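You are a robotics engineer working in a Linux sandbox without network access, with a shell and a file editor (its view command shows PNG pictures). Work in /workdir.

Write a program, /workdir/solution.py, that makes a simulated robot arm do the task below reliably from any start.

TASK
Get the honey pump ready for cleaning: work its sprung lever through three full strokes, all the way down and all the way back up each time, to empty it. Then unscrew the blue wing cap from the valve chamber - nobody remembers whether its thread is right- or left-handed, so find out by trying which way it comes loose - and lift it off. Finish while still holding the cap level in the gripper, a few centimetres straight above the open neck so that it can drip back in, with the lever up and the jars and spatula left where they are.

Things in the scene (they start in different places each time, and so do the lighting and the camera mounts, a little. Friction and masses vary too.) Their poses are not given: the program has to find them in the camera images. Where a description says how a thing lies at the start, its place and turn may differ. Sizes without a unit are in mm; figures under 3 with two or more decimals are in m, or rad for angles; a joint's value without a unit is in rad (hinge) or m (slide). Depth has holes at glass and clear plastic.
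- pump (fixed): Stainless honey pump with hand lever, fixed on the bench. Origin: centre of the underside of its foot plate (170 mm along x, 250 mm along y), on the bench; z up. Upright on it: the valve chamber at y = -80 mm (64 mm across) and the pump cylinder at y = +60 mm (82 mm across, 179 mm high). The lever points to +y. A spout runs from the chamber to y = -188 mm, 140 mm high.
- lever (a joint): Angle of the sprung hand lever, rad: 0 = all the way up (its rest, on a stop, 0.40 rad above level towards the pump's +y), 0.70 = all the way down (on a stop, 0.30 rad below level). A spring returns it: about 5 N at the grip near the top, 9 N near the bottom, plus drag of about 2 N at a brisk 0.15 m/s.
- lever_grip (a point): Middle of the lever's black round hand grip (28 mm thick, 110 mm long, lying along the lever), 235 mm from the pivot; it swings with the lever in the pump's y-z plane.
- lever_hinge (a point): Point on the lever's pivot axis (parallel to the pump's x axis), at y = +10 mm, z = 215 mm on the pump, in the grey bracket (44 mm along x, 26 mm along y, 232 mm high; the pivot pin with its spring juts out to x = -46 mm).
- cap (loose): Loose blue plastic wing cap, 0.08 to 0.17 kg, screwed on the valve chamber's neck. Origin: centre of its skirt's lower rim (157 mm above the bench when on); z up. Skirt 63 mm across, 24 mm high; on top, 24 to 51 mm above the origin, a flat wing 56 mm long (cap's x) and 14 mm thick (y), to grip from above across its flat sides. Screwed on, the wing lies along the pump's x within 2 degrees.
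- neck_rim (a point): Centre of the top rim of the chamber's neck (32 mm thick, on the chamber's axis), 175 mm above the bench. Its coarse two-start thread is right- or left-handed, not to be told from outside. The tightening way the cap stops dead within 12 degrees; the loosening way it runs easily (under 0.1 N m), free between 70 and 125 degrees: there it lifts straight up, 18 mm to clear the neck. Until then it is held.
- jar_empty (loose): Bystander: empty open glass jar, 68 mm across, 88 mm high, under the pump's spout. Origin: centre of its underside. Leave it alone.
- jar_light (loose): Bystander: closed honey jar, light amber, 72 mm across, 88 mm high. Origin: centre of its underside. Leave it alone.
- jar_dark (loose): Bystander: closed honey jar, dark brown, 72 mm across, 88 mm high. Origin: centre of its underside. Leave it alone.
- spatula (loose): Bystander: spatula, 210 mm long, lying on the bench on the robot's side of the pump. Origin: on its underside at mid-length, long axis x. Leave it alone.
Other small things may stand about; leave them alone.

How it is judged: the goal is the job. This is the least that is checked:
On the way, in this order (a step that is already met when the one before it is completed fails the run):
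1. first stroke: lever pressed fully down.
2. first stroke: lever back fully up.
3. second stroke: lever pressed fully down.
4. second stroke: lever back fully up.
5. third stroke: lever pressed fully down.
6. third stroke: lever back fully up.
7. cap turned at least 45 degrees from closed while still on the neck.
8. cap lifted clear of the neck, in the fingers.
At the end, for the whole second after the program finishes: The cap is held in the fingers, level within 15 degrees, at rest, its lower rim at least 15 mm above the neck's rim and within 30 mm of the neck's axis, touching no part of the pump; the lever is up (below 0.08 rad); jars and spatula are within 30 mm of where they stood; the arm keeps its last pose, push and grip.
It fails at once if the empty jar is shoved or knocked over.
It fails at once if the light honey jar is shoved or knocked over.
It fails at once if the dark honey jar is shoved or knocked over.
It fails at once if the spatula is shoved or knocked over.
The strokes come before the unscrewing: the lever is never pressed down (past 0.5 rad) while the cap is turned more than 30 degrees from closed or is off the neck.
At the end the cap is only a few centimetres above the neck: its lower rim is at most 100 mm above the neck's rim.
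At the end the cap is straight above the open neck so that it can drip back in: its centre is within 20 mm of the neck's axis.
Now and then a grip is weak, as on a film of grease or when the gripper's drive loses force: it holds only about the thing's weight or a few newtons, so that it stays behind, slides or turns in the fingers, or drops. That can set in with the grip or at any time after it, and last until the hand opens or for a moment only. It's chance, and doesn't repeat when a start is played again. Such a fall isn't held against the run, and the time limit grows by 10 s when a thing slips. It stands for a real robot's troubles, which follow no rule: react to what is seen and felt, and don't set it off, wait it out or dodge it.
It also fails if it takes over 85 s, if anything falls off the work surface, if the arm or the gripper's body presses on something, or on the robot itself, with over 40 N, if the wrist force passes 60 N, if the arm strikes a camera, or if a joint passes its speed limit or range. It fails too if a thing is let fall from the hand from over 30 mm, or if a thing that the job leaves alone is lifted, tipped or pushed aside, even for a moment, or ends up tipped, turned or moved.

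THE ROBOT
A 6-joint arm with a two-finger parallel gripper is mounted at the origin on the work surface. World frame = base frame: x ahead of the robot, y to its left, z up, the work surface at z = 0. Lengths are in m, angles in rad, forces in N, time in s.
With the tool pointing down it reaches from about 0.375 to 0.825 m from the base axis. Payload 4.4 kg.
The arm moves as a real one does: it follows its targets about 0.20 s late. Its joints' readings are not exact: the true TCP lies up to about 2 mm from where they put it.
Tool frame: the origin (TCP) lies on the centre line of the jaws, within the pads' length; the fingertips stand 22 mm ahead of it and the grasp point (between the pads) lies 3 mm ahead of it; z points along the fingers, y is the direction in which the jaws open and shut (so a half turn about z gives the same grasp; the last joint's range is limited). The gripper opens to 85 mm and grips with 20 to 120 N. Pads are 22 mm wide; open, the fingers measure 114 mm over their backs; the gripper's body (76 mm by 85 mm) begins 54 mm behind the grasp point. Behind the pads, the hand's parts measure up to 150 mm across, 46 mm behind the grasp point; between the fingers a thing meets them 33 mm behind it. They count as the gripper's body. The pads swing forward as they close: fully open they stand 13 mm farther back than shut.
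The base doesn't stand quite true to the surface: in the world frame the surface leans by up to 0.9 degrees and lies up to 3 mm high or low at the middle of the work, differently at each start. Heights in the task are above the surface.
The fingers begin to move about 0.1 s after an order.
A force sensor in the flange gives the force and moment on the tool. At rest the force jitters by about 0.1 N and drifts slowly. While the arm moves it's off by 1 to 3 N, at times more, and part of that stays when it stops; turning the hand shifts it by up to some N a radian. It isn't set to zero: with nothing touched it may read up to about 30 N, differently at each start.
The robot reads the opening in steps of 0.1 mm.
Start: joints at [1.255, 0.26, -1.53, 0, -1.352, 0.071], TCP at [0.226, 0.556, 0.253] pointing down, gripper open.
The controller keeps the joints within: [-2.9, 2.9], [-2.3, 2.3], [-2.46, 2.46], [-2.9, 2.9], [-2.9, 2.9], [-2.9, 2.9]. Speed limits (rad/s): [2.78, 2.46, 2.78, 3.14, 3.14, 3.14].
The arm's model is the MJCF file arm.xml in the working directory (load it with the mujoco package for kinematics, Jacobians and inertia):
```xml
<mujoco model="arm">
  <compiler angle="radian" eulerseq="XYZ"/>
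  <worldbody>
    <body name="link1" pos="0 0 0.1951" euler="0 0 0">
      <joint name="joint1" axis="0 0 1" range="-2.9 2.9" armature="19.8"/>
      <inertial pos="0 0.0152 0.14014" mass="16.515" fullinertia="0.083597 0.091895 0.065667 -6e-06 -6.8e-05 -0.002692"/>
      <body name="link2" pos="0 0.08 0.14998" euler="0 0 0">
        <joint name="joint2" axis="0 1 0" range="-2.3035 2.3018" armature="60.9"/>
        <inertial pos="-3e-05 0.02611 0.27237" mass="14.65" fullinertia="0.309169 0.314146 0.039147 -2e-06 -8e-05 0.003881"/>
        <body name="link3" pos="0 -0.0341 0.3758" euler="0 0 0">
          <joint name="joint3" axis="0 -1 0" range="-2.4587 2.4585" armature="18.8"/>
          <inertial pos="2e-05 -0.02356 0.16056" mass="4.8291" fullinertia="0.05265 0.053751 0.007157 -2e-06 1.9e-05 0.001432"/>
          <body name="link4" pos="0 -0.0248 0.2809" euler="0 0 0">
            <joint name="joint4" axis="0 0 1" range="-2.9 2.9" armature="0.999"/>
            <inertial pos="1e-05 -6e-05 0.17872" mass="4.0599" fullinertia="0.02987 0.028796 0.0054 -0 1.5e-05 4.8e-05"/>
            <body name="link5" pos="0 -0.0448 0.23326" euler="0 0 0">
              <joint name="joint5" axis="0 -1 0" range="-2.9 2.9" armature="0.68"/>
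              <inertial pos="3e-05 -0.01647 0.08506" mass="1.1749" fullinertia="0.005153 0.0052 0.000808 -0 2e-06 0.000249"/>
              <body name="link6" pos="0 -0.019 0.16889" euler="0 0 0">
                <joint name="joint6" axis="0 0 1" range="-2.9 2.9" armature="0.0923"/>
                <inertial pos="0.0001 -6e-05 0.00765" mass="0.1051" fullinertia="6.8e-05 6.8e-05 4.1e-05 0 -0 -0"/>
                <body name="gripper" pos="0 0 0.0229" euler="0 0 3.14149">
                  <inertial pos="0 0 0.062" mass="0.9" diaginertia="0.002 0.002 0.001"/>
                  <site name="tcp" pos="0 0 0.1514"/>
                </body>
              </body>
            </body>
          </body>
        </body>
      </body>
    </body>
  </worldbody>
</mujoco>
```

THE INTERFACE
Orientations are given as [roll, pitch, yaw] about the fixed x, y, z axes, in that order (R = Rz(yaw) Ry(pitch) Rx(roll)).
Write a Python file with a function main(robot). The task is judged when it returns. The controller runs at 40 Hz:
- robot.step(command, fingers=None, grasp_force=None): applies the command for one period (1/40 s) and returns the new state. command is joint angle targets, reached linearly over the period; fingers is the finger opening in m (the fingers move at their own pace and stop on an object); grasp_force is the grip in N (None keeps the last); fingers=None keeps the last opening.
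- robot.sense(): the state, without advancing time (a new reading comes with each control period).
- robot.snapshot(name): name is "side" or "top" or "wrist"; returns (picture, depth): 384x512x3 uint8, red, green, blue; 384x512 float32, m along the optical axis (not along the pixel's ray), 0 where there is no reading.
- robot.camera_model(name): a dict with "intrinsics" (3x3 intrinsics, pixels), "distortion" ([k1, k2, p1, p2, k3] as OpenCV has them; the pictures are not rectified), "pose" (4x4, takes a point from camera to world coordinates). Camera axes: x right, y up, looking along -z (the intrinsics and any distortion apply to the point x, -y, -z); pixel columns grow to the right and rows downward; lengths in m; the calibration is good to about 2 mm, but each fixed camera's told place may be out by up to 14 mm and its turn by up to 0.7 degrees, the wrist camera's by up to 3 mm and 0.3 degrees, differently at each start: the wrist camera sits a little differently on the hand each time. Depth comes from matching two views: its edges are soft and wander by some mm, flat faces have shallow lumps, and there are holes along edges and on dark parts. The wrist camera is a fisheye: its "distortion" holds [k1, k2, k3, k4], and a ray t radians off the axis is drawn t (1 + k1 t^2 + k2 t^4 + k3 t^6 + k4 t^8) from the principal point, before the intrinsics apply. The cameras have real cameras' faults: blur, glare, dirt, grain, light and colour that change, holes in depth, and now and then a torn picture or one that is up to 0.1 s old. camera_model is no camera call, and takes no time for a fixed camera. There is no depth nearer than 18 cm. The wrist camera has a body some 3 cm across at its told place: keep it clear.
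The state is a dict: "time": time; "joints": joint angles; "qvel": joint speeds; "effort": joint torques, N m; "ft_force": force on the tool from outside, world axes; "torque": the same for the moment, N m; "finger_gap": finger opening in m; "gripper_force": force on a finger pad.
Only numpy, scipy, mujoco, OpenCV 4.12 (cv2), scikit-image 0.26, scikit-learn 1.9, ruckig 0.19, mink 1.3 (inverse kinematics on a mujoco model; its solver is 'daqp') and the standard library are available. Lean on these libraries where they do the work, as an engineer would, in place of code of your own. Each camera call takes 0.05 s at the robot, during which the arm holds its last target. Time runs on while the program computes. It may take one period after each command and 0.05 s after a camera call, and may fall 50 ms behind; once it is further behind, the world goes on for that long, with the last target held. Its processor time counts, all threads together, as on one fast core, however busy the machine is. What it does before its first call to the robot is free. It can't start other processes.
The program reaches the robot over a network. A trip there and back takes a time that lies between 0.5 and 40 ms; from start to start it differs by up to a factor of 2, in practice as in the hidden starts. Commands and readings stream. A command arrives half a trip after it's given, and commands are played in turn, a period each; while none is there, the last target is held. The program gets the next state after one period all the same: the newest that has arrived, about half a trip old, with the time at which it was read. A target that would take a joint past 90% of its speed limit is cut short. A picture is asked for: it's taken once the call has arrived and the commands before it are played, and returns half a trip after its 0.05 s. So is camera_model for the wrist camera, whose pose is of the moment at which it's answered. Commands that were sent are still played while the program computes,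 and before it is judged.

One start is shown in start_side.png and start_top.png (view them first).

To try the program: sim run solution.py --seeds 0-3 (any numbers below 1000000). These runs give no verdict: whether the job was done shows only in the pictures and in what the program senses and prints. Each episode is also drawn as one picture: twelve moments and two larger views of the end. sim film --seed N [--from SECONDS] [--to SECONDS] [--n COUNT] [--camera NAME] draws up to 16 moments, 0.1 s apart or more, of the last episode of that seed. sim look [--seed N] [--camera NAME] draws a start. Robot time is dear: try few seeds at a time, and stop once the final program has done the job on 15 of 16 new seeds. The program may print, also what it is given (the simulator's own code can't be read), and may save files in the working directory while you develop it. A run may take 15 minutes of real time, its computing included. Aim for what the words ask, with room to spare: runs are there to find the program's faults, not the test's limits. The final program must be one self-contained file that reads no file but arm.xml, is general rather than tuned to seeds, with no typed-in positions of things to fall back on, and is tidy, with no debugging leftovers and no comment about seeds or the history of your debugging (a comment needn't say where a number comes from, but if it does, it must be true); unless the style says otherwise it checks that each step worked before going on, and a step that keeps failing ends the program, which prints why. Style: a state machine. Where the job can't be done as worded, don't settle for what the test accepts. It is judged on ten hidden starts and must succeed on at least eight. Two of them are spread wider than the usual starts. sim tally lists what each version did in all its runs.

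View /workdir/start_side.png

View /workdir/start_top.png

```bash
cd /workdir; ls -la; sim --help; sim run --help; sim look --help; sim film --help; nproc; python -V
```

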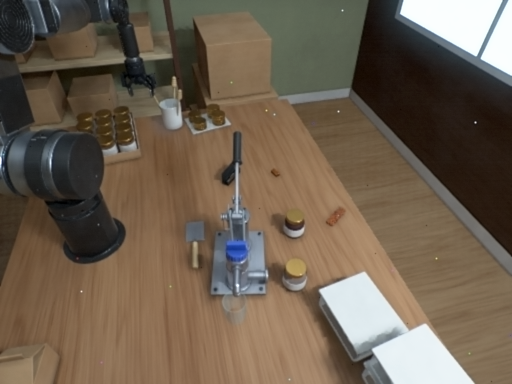

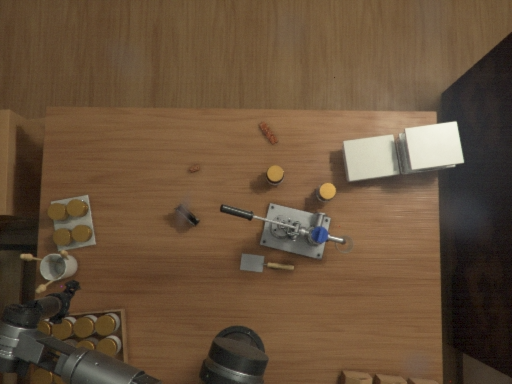

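```text
total 492
drwxr-xr-x  3 agent agent   4096 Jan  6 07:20 .
drwxr-xr-x 23 root  root    4096 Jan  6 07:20 ..
-rw-r--r--  1 agent agent   2074 Jan  1  1970 arm.xml
drwxr-xr-x  2 agent agent   4096 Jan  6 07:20 pics
-rw-r--r--  1 agent agent 223709 Jan  1  1970 start_side.png
-rw-r--r--  1 agent agent 261504 Jan  1  1970 start_top.png
usage: sim [-h] {run,look,film,tally} ...

positional arguments:
  {run,look,film,tally}

options:
  -h, --help            show this help message and exit
usage: sim run [-h] [--seeds SEEDS] [--film] program

positional arguments:
  program

options:
  -h, --help     show this help message and exit
  --seeds SEEDS
  --film
usage: sim look [-h] [--seed SEED] [--camera CAMERA]

options:
  -h, --help       show this help message and exit
  --seed SEED
  --camera CAMERA
usage: sim film [-h] [--seed SEED] [--from START] [--to STOP] [--n N]
                [--camera CAMERA]

options:
  -h, --help       show this help message and exit
  --seed SEED
  --from START
  --to STOP
  --n N
  --camera CAMERA
4
Python 3.13.15
```

```bash
cd /workdir; mkdir -p dev data; for s in 1 2 3 4 5 6; do sim look --seed $s --camera top; done; sim look --seed 1 --camera wrist; ls pics; sim tally
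```

```text
picture: /workdir/pics/look_1.png
picture: /workdir/pics/look_2.png
picture: /workdir/pics/look_3.png
picture: /workdir/pics/look_4.png
picture: /workdir/pics/look_5.png
picture: /workdir/pics/look_6.png
picture: /workdir/pics/look_7.png
look_1.png
look_2.png
look_3.png
look_4.png
look_5.png
look_6.png
look_7.png
no runs yet
```

```bash
cd /workdir; python -c "
import cv2,numpy as np
I=[cv2.imread(f'pics/look_{i}.png') for i in range(1,8)]
print([i.shape for i in I])
I=[cv2.resize(i,(512,384)) for i in I]+[np.zeros((384,512,3),np.uint8)]*2
cv2.imwrite('data/m.png',np.vstack([np.hstack(I[i*3:i*3+3]) for i in range(3)]))"
```

View /workdir/data/m.png

```text
[(384, 512, 3), (384, 512, 3), (384, 512, 3), (384, 512, 3), (384, 512, 3), (384, 512, 3), (384, 512, 3)]
```

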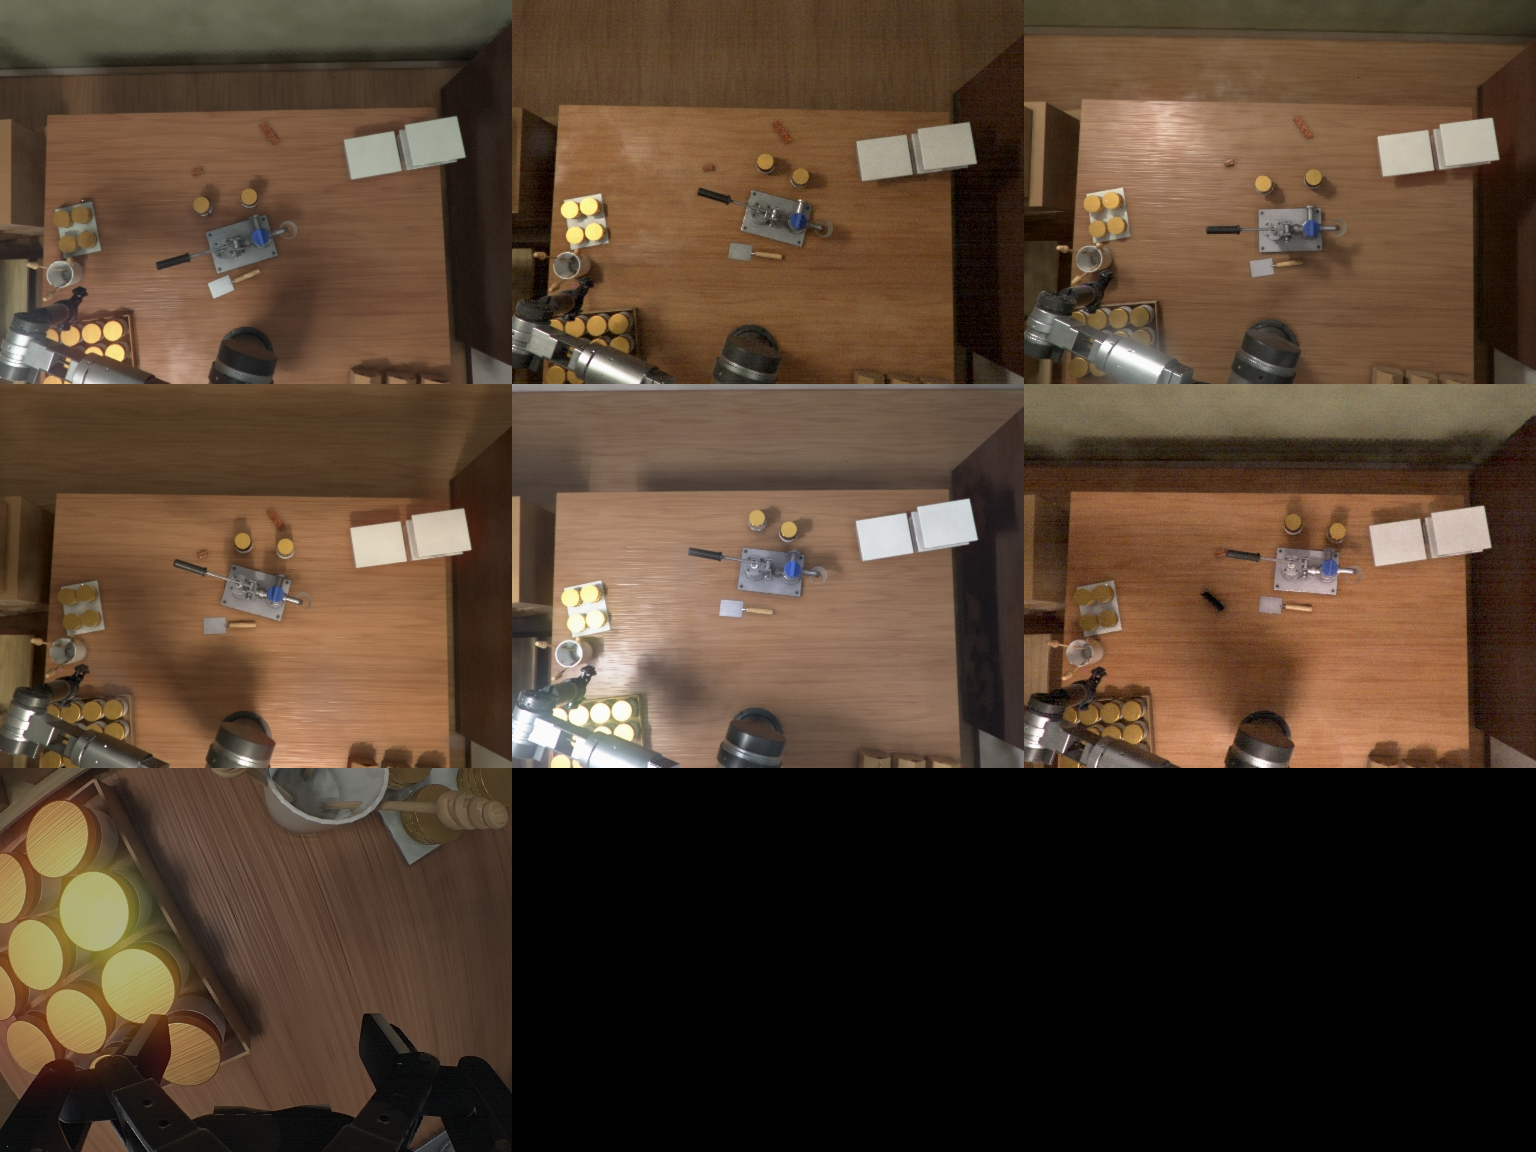

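```bash
cd /workdir; cat > dev/dump.py <<'E'
import numpy as np, pickle, time, os
def main(robot):
    np.set_printoptions(precision=4,suppress=True)
    s=robot.sense(); print(s)
    D={'s':s}
    for n in ['top','side','wrist']:
        m=robot.camera_model(n); D[n]=(m,[robot.snapshot(n) for _ in range(2)]); print(n,m, robot.sense()['time'])
    k=len([f for f in os.listdir('/workdir/data') if f.startswith('d0_')])
    pickle.dump(D,open(f'/workdir/data/d0_{int(time.time()*1000)%100000000}.pkl','wb'))
E
sim run dev/dump.py --seeds 0-5 2>&1 | head -120; ls data
```

```text
seed 0: ran (1.7 s)
  peaks (forces smoothed over 0.04 s; joint_speed as a share of its limit): {'wrist_N': 0.03, 'joint_speed': 0.0}
  printed:
    {'time': 0.0, 'joints': array([ 1.2552,  0.2605, -1.5304,  0.0001, -1.3517,  0.0713]), 'qvel': array([ 0.0005, -0.0002, -0.0008, -0.0004, -0.001 ,  0.    ]), 'effort': array([ -0.0286, -57.2127,  46.5188,  -1.3065,  -0.0267,   0.0018]), 'ft_force': array([  5.7052,  10.5493, -17.6435]), 'torque': array([ 0.2536, -0.3311, -0.1148]), 'gripper_force': 0.0, 'finger_gap': 0.08536500000000001}
    top {'intrinsics': array([[487.04,   0.  , 267.66],
           [  0.  , 487.04, 199.82],
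           [  0.  ,   0.  ,   1.  ]]), 'distortion': array([-0.0148,  0.    ,  0.    ,  0.    ,  0.    ]), 'pose': array([[-0.013 ,  0.9955, -0.0935,  0.4229],
           [-0.9999, -0.0137, -0.007 , -0.1177],
           [-0.0082,  0.0934,  0.9956,  1.925 ],
           [ 0.    ,  0.    ,  0.    ,  1.    ]])} 0.125
    side {'intrinsics': array([[348.8213,   0.    , 255.5   ],
           [  0.    , 348.8213, 191.5   ],
           [  0.    ,   0.    ,   1.    ]]), 'distortion': array([-0.05,  0.06,  0.  ,  0.  ,  0.  ]), 'pose': array([[ 0.9714,  0.1623, -0.1732,  0.3839],
           [-0.2373,  0.6558, -0.7167, -0.9193],
           [-0.0027,  0.7373,  0.6756,  0.9562],
           [ 0.    ,  0.    ,  0.    ,  1.    ]])} 0.25
    wrist {'intrinsics': array([[335.44,   0.  , 255.5 ],
           [  0.  , 335.2 , 191.5 ],
           [  0.  ,   0.  ,   1.  ]]), 'distortion': array([-0.012,  0.   ,  0.   ,  0.   ]), 'pose': array([[ 0.9262,  0.3624,  0.1035,  0.2467],
           [-0.3769,  0.8908,  0.2536,  0.6221],
           [-0.0003, -0.2739,  0.9617,  0.374 ],
           [ 0.    ,  0.    ,  0.    ,  1.    ]])} 0.3917
seed 1: ran (1.65 s)
  peaks (forces smoothed over 0.04 s; joint_speed as a share of its limit): {'wrist_N': 0.04, 'joint_speed': 0.0}
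  printed:
    {'time': 0.0, 'joints': array([ 1.2552,  0.2605, -1.5304,  0.0001, -1.3517,  0.0713]), 'qvel': array([-0.0001,  0.0002, -0.0012,  0.0007,  0.001 ,  0.0003]), 'effort': array([ -0.7554, -56.396 ,  46.7026,  -1.3377,   0.0171,   0.0041]), 'ft_force': array([  1.456 , -10.3536,  -4.5576]), 'torque': array([-0.1014,  0.0475, -0.1229]), 'gripper_force': 0.0, 'finger_gap': 0.08536500000000001}
    top {'intrinsics': array([[487.04,   0.  , 267.66],
           [  0.  , 487.04, 199.82],
           [  0.  ,   0.  ,   1.  ]]), 'distortion': array([-0.0148,  0.    ,  0.    ,  0.    ,  0.    ]), 'pose': array([[-0.0199,  0.9959, -0.088 ,  0.4191],
           [-0.9998, -0.0206, -0.0066, -0.0865],
           [-0.0084,  0.0879,  0.9961,  1.9391],
           [ 0.    ,  0.    ,  0.    ,  1.    ]])} 0.1167
    side {'intrinsics': array([[348.8213,   0.    , 255.5   ],
           [  0.    , 348.8213, 191.5   ],
           [  0.    ,   0.    ,   1.    ]]), 'distortion': array([-0.05,  0.06,  0.  ,  0.  ,  0.  ]), 'pose': array([[ 0.964 ,  0.2077, -0.166 ,  0.3956],
           [-0.2636,  0.6646, -0.6992, -0.897 ],
           [-0.0349,  0.7178,  0.6954,  0.9786],
           [ 0.    ,  0.    ,  0.    ,  1.    ]])} 0.2333
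    wrist {'intrinsics': array([[335.44,   0.  , 255.5 ],
           [  0.  , 335.2 , 191.5 ],
           [  0.  ,   0.  ,   1.  ]]), 'distortion': array([-0.012,  0.   ,  0.   ,  0.   ]), 'pose': array([[ 0.9263,  0.3624,  0.1035,  0.2467],
           [-0.3769,  0.8908,  0.2536,  0.6221],
           [-0.0003, -0.2739,  0.9617,  0.374 ],
           [ 0.    ,  0.    ,  0.    ,  1.    ]])} 0.35
seed 2: ran (1.67 s)
  peaks (forces smoothed over 0.04 s; joint_speed as a share of its limit): {'wrist_N': 0.03, 'joint_speed': 0.0}
  printed:
    {'time': 0.0, 'joints': array([ 1.2552,  0.2605, -1.5304,  0.0001, -1.3517,  0.0713]), 'qvel': array([-0.0003, -0.0004, -0.0003,  0.0004,  0.0013, -0.0005]), 'effort': array([  0.1367, -73.8206,  46.476 ,  -1.2989,  -0.0357,  -0.003 ]), 'ft_force': array([ -0.4303,  -3.7015, -15.2202]), 'torque': array([ 0.1389,  0.2045, -0.0521]), 'gripper_force': 0.0, 'finger_gap': 0.08536500000000001}
    top {'intrinsics': array([[487.04,   0.  , 267.66],
           [  0.  , 487.04, 199.82],
           [  0.  ,   0.  ,   1.  ]]), 'distortion': array([-0.0148,  0.    ,  0.    ,  0.    ,  0.    ]), 'pose': array([[ 0.0133,  0.9944, -0.1048,  0.4083],
           [-0.9999,  0.0137,  0.0038, -0.0952],
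           [ 0.0052,  0.1048,  0.9945,  1.9504],
           [ 0.    ,  0.    ,  0.    ,  1.    ]])} 0.1167
    side {'intrinsics': array([[348.8213,   0.    , 255.5   ],
           [  0.    , 348.8213, 191.5   ],
           [  0.    ,   0.    ,   1.    ]]), 'distortion': array([-0.05,  0.06,  0.  ,  0.  ,  0.  ]), 'pose': array([[ 0.9662,  0.1699, -0.1939,  0.3793],
           [-0.2575,  0.6752, -0.6913, -0.8993],
           [ 0.0135,  0.7178,  0.6961,  0.9895],
           [ 0.    ,  0.    ,  0.    ,  1.    ]])} 0.2417
    wrist {'intrinsics': array([[335.44,   0.  , 255.5 ],
           [  0.  , 335.2 , 191.5 ],
           [  0.  ,   0.  ,   1.  ]]), 'distortion': array([-0.012,  0.   ,  0.   ,  0.   ]), 'pose': array([[ 0.9262,  0.3624,  0.1035,  0.2467],
           [-0.3769,  0.8908,  0.2536,  0.6221],
           [-0.0003, -0.2739,  0.9617,  0.374 ],
           [ 0.    ,  0.    ,  0.    ,  1.    ]])} 0.3667
seed 3: ran (1.67 s)
  peaks (forces smoothed over 0.04 s; joint_speed as a share of its limit): {'wrist_N': 0.03, 'joint_speed': 0.0}
  printed:
    {'time': 0.0, 'joints': array([ 1.2552,  0.2605, -1.5304,  0.0001, -1.3517,  0.0713]), 'qvel': array([-0.0004,  0.0005, -0.0005,  0.0006,  0.0003, -0.0007]), 'effort': array([  0.875 , -73.6538,  46.5004,  -1.2505,  -0.0271,  -0.0006]), 'ft_force': array([5.0695, 0.1858, 0.8761]), 'torque': array([-0.0003, -0.0675, -0.0272]), 'gripper_force': 0.0, 'finger_gap': 0.08536500000000001}
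    top {'intrinsics': array([[487.04,   0.  , 267.66],
           [  0.  , 487.04, 199.82],
           [  0.  ,   0.  ,   1.  ]]), 'distortion': array([-0.0148,  0.    ,  0.    ,  0.    ,  0.    ]), 'pose': array([[ 0.0237,  0.9954, -0.0924,  0.3965],
           [-0.9997,  0.0233, -0.0054, -0.0996],
           [-0.0032,  0.0925,  0.9957,  1.9457],
           [ 0.    ,  0.    ,  0.    ,  1.    ]])} 0.1167
    side {'intrinsics': array([[348.8213,   0.    , 255.5   ],
           [  0.    , 348.8213, 191.5   ],
           [  0.    ,   0.    ,   1.    ]]), 'distortion': array([-0.05,  0.06,  0.  ,  0.  ,  0.  ]), 'pose': array([[ 0.9666,  0.1576, -0.2022,  0.3487],
           [-0.2551,  0.6695, -0.6976, -0.884 ],
           [ 0.0254,  0.7259,  0.6873,  0.9558],
           [ 0.    ,  0.    ,  0.    ,  1.    ]])} 0.2333
    wrist {'intrinsics': array([[335.44,   0.  , 255.5 ],
           [  0.  , 335.2 , 191.5 ],
           [  0.  ,   0.  ,   1.  ]]), 'distortion': array([-0.012,  0.   ,  0.   ,  0.   ]), 'pose': array([[ 0.9262,  0.3624,  0.1035,  0.2467],
           [-0.3769,  0.8908,  0.2536,  0.6221],
           [-0.0003, -0.2739,  0.9617,  0.374 ],
           [ 0.    ,  0.    ,  0.    ,  1.    ]])} 0.3667
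seed 4: ran (1.67 s)
  peaks (forces smoothed over 0.04 s; joint_speed as a share of its limit): {'wrist_N': 0.04, 'joint_speed': 0.0}
  printed:
    {'time': 0.0, 'joints': array([ 1.2552,  0.2605, -1.5304,  0.0001, -1.3517,  0.0713]), 'qvel': array([-0.0002,  0.0002, -0.0001, -0.0003, -0.0007,  0.0001]), 'effort': array([ -0.5541, -72.491 ,  36.0338,  -1.3242,   0.0109,  -0.0023]), 'ft_force': array([-12.8507,  -1.2623,  -3.7794]), 'torque': array([ 0.0054,  0.3983, -0.1337]), 'gripper_force': 0.0, 'finger_gap': 0.08536500000000001}
    top {'intrinsics': array([[487.04,   0.  , 267.66],
           [  0.  , 487.04, 199.82],
           [  0.  ,   0.  ,   1.  ]]), 'distortion': array([-0.0148,  0.    ,  0.    ,  0.    ,  0.    ]), 'pose': array([[ 0.0067,  0.9956, -0.0931,  0.4148],
           [-0.9999,  0.0059, -0.0083, -0.0972],
           [-0.0077,  0.0932,  0.9956,  1.9415],
           [ 0.    ,  0.    ,  0.    ,  1.    ]])} 0.125
    side {'intrinsics': array([[348.8213,   0.    , 255.5   ],
           [  0.    , 348.8213, 191.5   ],
           [  0.    ,   0.    ,   1.    ]]), 'distortion': array([-0.05,  0.06,  0.  ,  0.  ,  0.  ]), 'pose': array([[ 0.9816,  0.1412, -0.1286,  0.4074],
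           [-0.1906,  0.6796, -0.7084, -0.9251],
           [-0.0126,  0.7198,  0.694 ,  0.9972],
           [ 0.    ,  0.    ,  0.    ,  1.    ]])} 0.2417
    wrist {'intrinsics': array([[335.44,   0.  , 255.5 ],
           [  0.  , 335.2 , 191.5 ],
           [  0.  ,   0.  ,   1.  ]]), 'distortion': array([-0.012,  0.   ,  0.   ,  0.   ]), 'pose': array([[ 0.9262,  0.3624,  0.1035,  0.2467],
           [-0.3769,  0.8908,  0.2536,  0.6221],
           [-0.0003, -0.2739,  0.9617,  0.374 ],
           [ 0.    ,  0.    ,  0.    ,  1.    ]])} 0.375
seed 5: ran (1.67 s)
  peaks (forces smoothed over 0.04 s; joint_speed as a share of its limit): {'wrist_N': 0.03, 'joint_speed': 0.0}
  printed:
    {'time': 0.0, 'joints': array([ 1.2552,  0.2605, -1.5304,  0.0001, -1.3517,  0.0713]), 'qvel': array([ 0.0001,  0.0009, -0.0003, -0.0006,  0.0009, -0.0002]), 'effort': array([ -0.0303, -57.5122,  35.8287,  -1.3061,  -0.0484,   0.0021]), 'ft_force': array([  2.2409, -12.3451,  -2.4764]), 'torque': array([-0.7475, -0.2406,  0.5107]), 'gripper_force': 0.0, 'finger_gap': 0.08536500000000001}
    top {'intrinsics': array([[487.04,   0.  , 267.66],
           [  0.  , 487.04, 199.82],
           [  0.  ,   0.  ,   1.  ]]), 'distortion': array([-0.0148,  0.    ,  0.    ,  0.    ,  0.    ]), 'pose': array([[-0.0216,  0.9955, -0.0922,  0.4096],
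           [-0.9998, -0.0217, -0.0001, -0.1037],
           [-0.0021,  0.0922,  0.9957,  1.9262],
           [ 0.    ,  0.    ,  0.    ,  1.    ]])} 0.1167
d0_20070368.pkl
d0_20070422.pkl
d0_20070486.pkl
d0_20072007.pkl
d0_20075348.pkl
d0_20075656.pkl
m.png
```

```bash
cd /workdir; cat > dev/common.py <<'E'
import numpy as np, cv2, mujoco, pickle, glob
np.set_printoptions(precision=4,suppress=True,linewidth=150)
M=mujoco.MjModel.from_xml_path('/workdir/arm.xml'); Dd=mujoco.MjData(M)
def fk(q):
    Dd.qpos[:]=q; mujoco.mj_kinematics(M,Dd); T=np.eye(4); T[:3,:3]=Dd.site_xmat[0].reshape(3,3); T[:3,3]=Dd.site_xpos[0]; return T
def rays(m):
    u,v=np.meshgrid(np.arange(512.),np.arange(384.)); p=np.stack([u,v],-1).reshape(-1,1,2)
    d=np.asarray(m['distortion'],float)
    n=(cv2.fisheye.undistortPoints(p,m['intrinsics'],d) if len(d)==4 else cv2.undistortPoints(p,m['intrinsics'],d)).reshape(384,512,2)
    return np.dstack([n[...,0],-n[...,1],-np.ones((384,512))])
def cloud(m,d):
    return (rays(m)*d[...,None])@m['pose'][:3,:3].T+m['pose'][:3,3]
E
cat > dev/v0.py <<'E'
from common import *
rows=[]
for f in sorted(glob.glob('/workdir/data/d0_*')):
    D=pickle.load(open(f,'rb'))
    T=fk(D['s']['joints']); 
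    if not rows: print(T); print(np.linalg.inv(T)@D['wrist'][0]['pose'])
    r=[]
    for n,(a,b,c,d) in [('top',(130,290,140,380)),('side',(110,330,100,380))]:
        m,S=D[n]; im,dp=S[0]; P=cloud(m,dp)
        h=cv2.applyColorMap(np.clip((P[...,2]+.03)/.38*255,0,255).astype(np.uint8),cv2.COLORMAP_TURBO); h[dp==0]=0
        r+= [cv2.resize(x[a:b,c:d],(420,300),interpolation=cv2.INTER_NEAREST) for x in (im[...,::-1],h)]
    rows.append(np.hstack(r))
cv2.imwrite('/workdir/data/m.png',np.vstack(rows))
E
python dev/v0.py
```

View /workdir/data/m.png

```text
[[ 0.3772  0.9261 -0.0004  0.2262]
 [ 0.9261 -0.3772 -0.001   0.5554]
 [-0.0011  0.     -1.      0.2527]
 [ 0.      0.      0.      1.    ]]
[[ 0.0003  0.962   0.2729  0.0694]
 [ 1.     -0.0004  0.0002 -0.0062]
 [ 0.0003  0.2729 -0.962  -0.1214]
 [ 0.      0.      0.      1.    ]]
```

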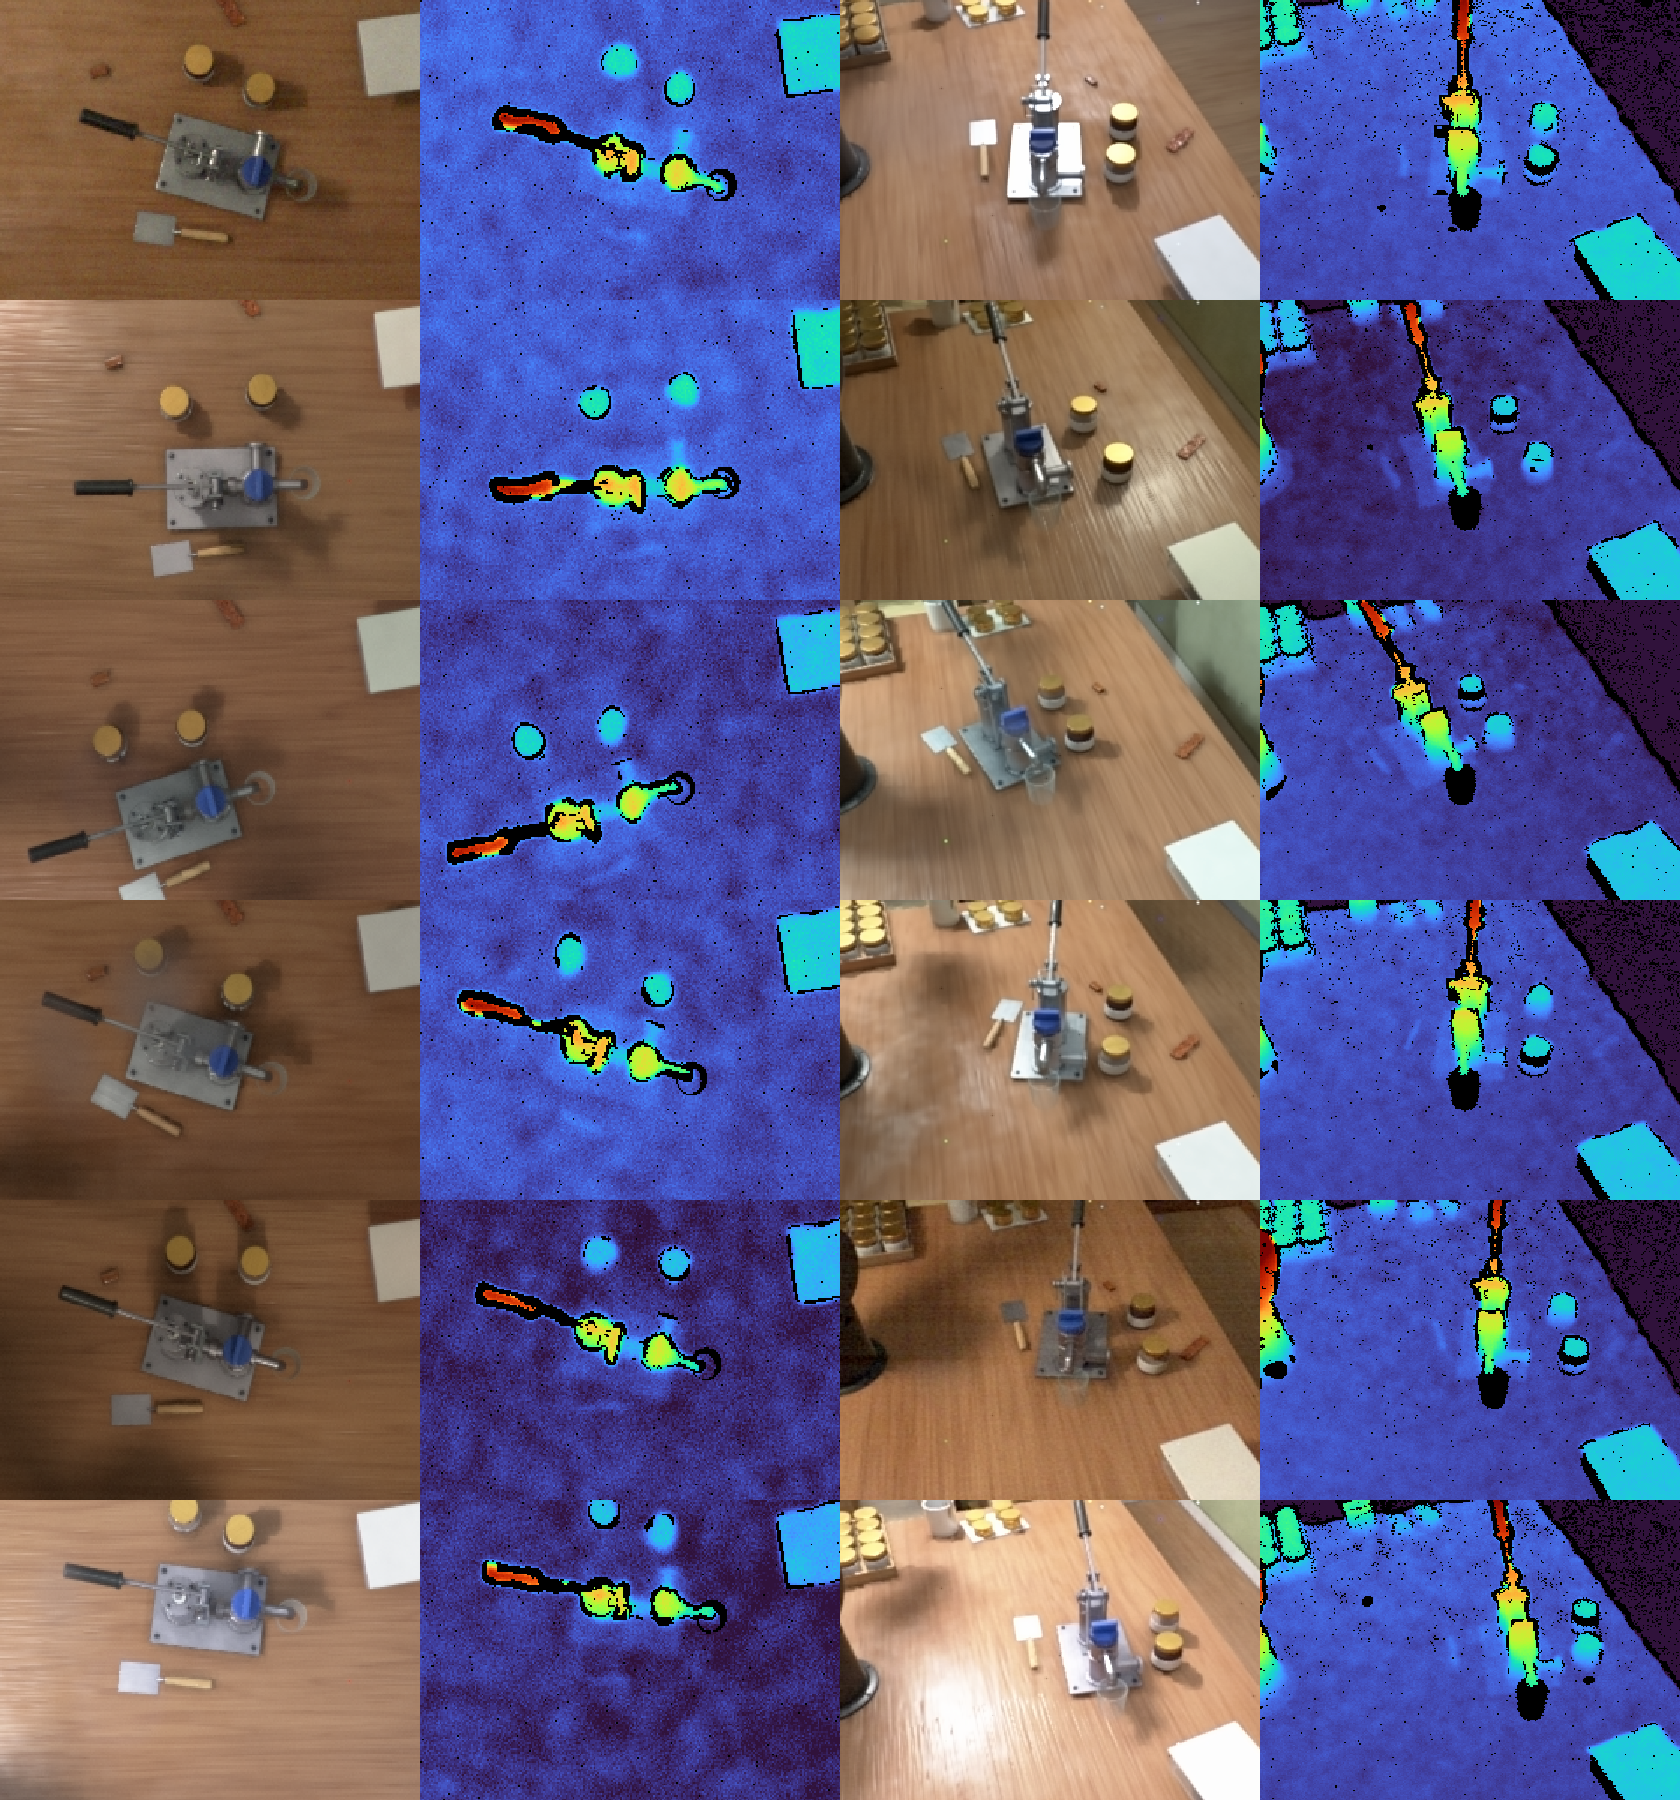

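```bash
cd /workdir; cat > dev/v1.py <<'E'
from common import *
from scipy import ndimage as ni
for f in sorted(glob.glob('/workdir/data/d0_*')):
    D=pickle.load(open(f,'rb'))
    for n in ['top','side']:
        m,S=D[n]; im,dp=S[0]; P=cloud(m,dp)
        c=cv2.GaussianBlur(im,(3,3),0).astype(float)
        b=(c[...,2]-np.maximum(c[...,0],c[...,1]))/(c[...,2]+10)
        k=(b>.22)&(dp>0)&(P[...,2]>.12)&(P[...,2]<.26)
        L,nn=ni.label(k); sz=np.bincount(L.ravel())[1:]; k=L==1+sz.argmax()
        cap=np.median(P[k],0)
        r=np.linalg.norm(P[...,:2]-cap[:2],axis=-1)
        g=(dp>0)&(r>.24)&(r<.38)&(P[...,2]-cap[2]>.07)&(P[...,2]-cap[2]<.17)&(np.hypot(P[...,0],P[...,1])>.25)
        gp=np.median(P[g],0); d=gp-cap
        print(n,np.sort(sz)[::-1][:3],cap,np.median(b[k]).round(2),np.median(c[k],0),g.sum(),gp,np.degrees(np.arctan2(-d[0],d[1])).round(1),np.hypot(*d[:2]).round(3))
E
python dev/v1.py; python -c "
import mink,ruckig,inspect;print(inspect.signature(mink.solve_ik));print(inspect.signature(mink.FrameTask.__init__));print(dir(ruckig))"
```

```text
top [173] [ 0.517  -0.1693  0.1875] 0.37 [43. 56. 98.] 157 [0.5963 0.127  0.3129] -15.0 0.307
side [234] [ 0.5137 -0.1791  0.187 ] 0.33 [ 57.5  68.  105. ] 192 [0.5828 0.1101 0.3142] -13.4 0.297
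top [193] [ 0.4587 -0.1649  0.1938] 0.36 [ 56.  72. 117.] 147 [0.4409 0.1337 0.3062] 3.4 0.299
side [241] [ 0.4641 -0.1577  0.1675] 0.37 [23. 31. 56.] 184 [0.4485 0.1423 0.2907] 3.0 0.3
top [185] [ 0.4405 -0.0484  0.179 ] 0.39 [ 48.  68. 116.] 139 [0.3625 0.2392 0.298 ] 15.2 0.298
side [221   2   1] [ 0.4555 -0.085   0.1747] 0.34 [ 66.  80. 122.] 175 [0.3808 0.1996 0.2995] 14.7 0.294
top [201] [ 0.5314 -0.1027  0.1804] 0.38 [ 46.  62. 104.] 150 [0.622  0.1931 0.3069] -17.0 0.309
side [273   1] [ 0.5156 -0.1144  0.1788] 0.42 [ 45.  61. 114.] 170 [0.6001 0.1613 0.3032] -17.0 0.288
top [174] [ 0.5432 -0.1129  0.1721] 0.35 [43. 57. 93.] 108 [0.6279 0.1884 0.2894] -15.7 0.313
side [238   5] [ 0.5442 -0.1256  0.1803] 0.39 [ 46.5  64.  111. ] 143 [0.6188 0.1696 0.3103] -14.2 0.304
top [175] [ 0.6253 -0.1499  0.1652] 0.42 [ 76. 106. 195.] 137 [0.6664 0.1563 0.2878] -7.6 0.309
side [274   4] [ 0.6171 -0.156   0.1839] 0.44 [ 59.  75. 145.] 162 [0.6555 0.1401 0.3126] -7.4 0.299
(configuration: mink.configuration.Configuration, tasks: Sequence[mink.tasks.task.BaseTask], dt: float, solver: str, damping: float = 1e-12, safety_break: bool = False, limits: Optional[Sequence[mink.limits.limit.Limit]] = None, constraints: Optional[Sequence[mink.tasks.task.Task]] = None, **kwargs) -> numpy.ndarray
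(self, frame_name: 'str | int', frame_type: 'str', position_cost: 'npt.ArrayLike', orientation_cost: 'npt.ArrayLike', gain: 'float' = 1.0, lm_damping: 'float' = 0.0)
['Bound', 'BrakeProfile', 'Continuous', 'ControlInterface', 'Discrete', 'DurationDiscretization', 'Error', 'ErrorExecutionTimeCalculation', 'ErrorInvalidInput', 'ErrorPositionalLimits', 'ErrorSynchronizationCalculation', 'Finished', 'InputParameter', 'No', 'OutputParameter', 'Phase', 'Position', 'Profile', 'Result', 'Ruckig', 'RuckigError', 'Synchronization', 'Time', 'TimeIfNecessary', 'Trajectory', 'Velocity', 'Working', '__doc__', '__file__', '__loader__', '__name__', '__package__', '__spec__', '__version__']
```

```bash
cd /workdir; cat > dev/exp1.py <<'E'
import numpy as np, pickle, time, cv2, mujoco, mink, ruckig
from scipy import ndimage as ni
from scipy.spatial.transform import Rotation as Rot
DT=.025
model=mujoco.MjModel.from_xml_path('arm.xml')
cfg=mink.Configuration(model); task=mink.FrameTask('tcp','site',1.,.3)
def rays(m):
    u,v=np.meshgrid(np.arange(512.),np.arange(384.)); p=np.stack([u,v],-1).reshape(-1,1,2)
    d=np.asarray(m['distortion'],float)
    n=(cv2.fisheye.undistortPoints(p,m['intrinsics'],d) if len(d)==4 else cv2.undistortPoints(p,m['intrinsics'],d)).reshape(384,512,2)
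    return np.dstack([n[...,0],-n[...,1],-np.ones((384,512))])
def cloud(m,d): return (rays(m)*d[...,None])@m['pose'][:3,:3].T+m['pose'][:3,3]
def ik(p,q):
    R=Rot.from_euler('xyz',[np.pi+p[4],0,p[3]]).as_matrix()
    task.set_target(mink.SE3.from_rotation_and_translation(mink.SO3.from_matrix(R),np.array(p[:3])))
    cfg.update(q)
    for _ in range(3): cfg.integrate_inplace(mink.solve_ik(cfg,[task],1.,'daqp',1e-7),1.)
    return cfg.q.copy()
def main(robot):
    np.set_printoptions(precision=4,suppress=True)
    s=robot.sense(); q=s['joints'].copy(); cfg.update(q); T=cfg.get_transform_frame_to_world('tcp','site').as_matrix()
    p=np.r_[T[:3,3],np.arctan2(T[1,0],T[0,0]),0]
    LOG=[];V=[]
    def step(pp,f=None):
        nonlocal p,q
        p=np.array(pp); q=ik(p,q); s=robot.step(q,f); LOG.append((p,q,s)); return s
    def move(g,v=.35,f=None):
        i=ruckig.InputParameter(5); i.current_position=list(p); i.target_position=list(g)
        i.max_velocity=[v,v,v,1.5,1]; i.max_acceleration=[1,1,1,4,3]; i.max_jerk=[6,6,6,25,20]; i.synchronization=ruckig.Synchronization.Phase
        t=ruckig.Trajectory(5); ruckig.Ruckig(5).calculate(i,t)
        for k in range(1,int(t.duration/DT)+2): step(t.at_time(min(k*DT,t.duration))[0],f)
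    def wait(t,f=None):
        for _ in range(int(t/DT)): step(p,f)
    def view():
        wait(.5); m=robot.camera_model('wrist'); V.append((m,[robot.snapshot('wrist') for _ in range(2)],robot.sense()))
    m=robot.camera_model('top'); im,dp=robot.snapshot('top'); P=cloud(m,dp)
    c=cv2.GaussianBlur(im,(3,3),0).astype(float)
    b=(c[...,2]-np.maximum(c[...,0],c[...,1]))/(c[...,2]+10)
    k=(b>.22)&(dp>0)&(P[...,2]>.12)&(P[...,2]<.26)
    L,nn=ni.label(k); sz=np.bincount(L.ravel())[1:]; k=L==1+sz.argmax()
    cap=np.median(P[k],0)
    r=np.linalg.norm(P[...,:2]-cap[:2],axis=-1)
    g=(dp>0)&(r>.24)&(r<.38)&(P[...,2]-cap[2]>.07)&(P[...,2]-cap[2]<.17)&(np.hypot(P[...,0],P[...,1])>.25)
    gp=np.median(P[g],0); d=gp-cap; yaw=np.arctan2(-d[0],d[1]); ex=np.array([np.cos(yaw),np.sin(yaw)])
    move([*p[:2],.43,p[3],0])
    move([*(gp[:2]-.04*ex),.43,yaw,0]); view()
    move([*((gp[:2]+cap[:2])/2-.04*ex),.43,yaw,0]); view()
    move([*(cap[:2]-.04*ex),.40,yaw,0]); 
    move([*(cap[:2]-.04*ex),.31,yaw,0]); view()
    move([*(cap[:2]),.29,yaw,0],f=.035); view()
    move([*(cap[:2]),.29,yaw+1.57,0]); view()
    move([*(cap[:2]),.29,yaw-1.57,0]); view()
    wait(1,0.); view()
    pickle.dump(dict(LOG=LOG,V=V,cap=cap,gp=gp,yaw=yaw),open(f'/workdir/data/d1_{cap[0]:.3f}.pkl','wb'))
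    print(cap,gp,robot.sense()['time'])
E
sim run dev/exp1.py --seeds 0-2 2>&1 | head -120; ls data pics
```

```text
seed 0: ran (17.07 s)
  peaks (forces smoothed over 0.04 s; joint_speed as a share of its limit): {'wrist_N': 1.45, 'joint_speed': 0.47}
  printed:
    [ 0.5314 -0.1027  0.1804] [0.622  0.1931 0.3069] 15.7667
seed 1: ran (16.89 s, 0.06 s of it while the program computed)
  peaks (forces smoothed over 0.04 s; joint_speed as a share of its limit): {'wrist_N': 1.35, 'joint_speed': 0.47}
  printed:
    [ 0.4405 -0.0484  0.179 ] [0.3625 0.2392 0.298 ] 15.5917
seed 2: ran (17.17 s)
  peaks (forces smoothed over 0.04 s; joint_speed as a share of its limit): {'wrist_N': 1.44, 'joint_speed': 0.47}
  printed:
    [ 0.517  -0.1693  0.1875] [0.5963 0.127  0.3129] 15.8667
seed 0 drawn, picture: /workdir/pics/film_9_0.png
seed 1 drawn, picture: /workdir/pics/film_9_1.png
seed 2 drawn, picture: /workdir/pics/film_9_2.png
3 run
data:
d0_20070368.pkl
d0_20070422.pkl
d0_20070486.pkl
d0_20072007.pkl
d0_20075348.pkl
d0_20075656.pkl
d1_0.440.pkl
d1_0.517.pkl
d1_0.531.pkl
m.png

pics:
film_9_0.png
film_9_1.png
film_9_2.png
look_1.png
look_2.png
look_3.png
look_4.png
look_5.png
look_6.png
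look_7.png
```

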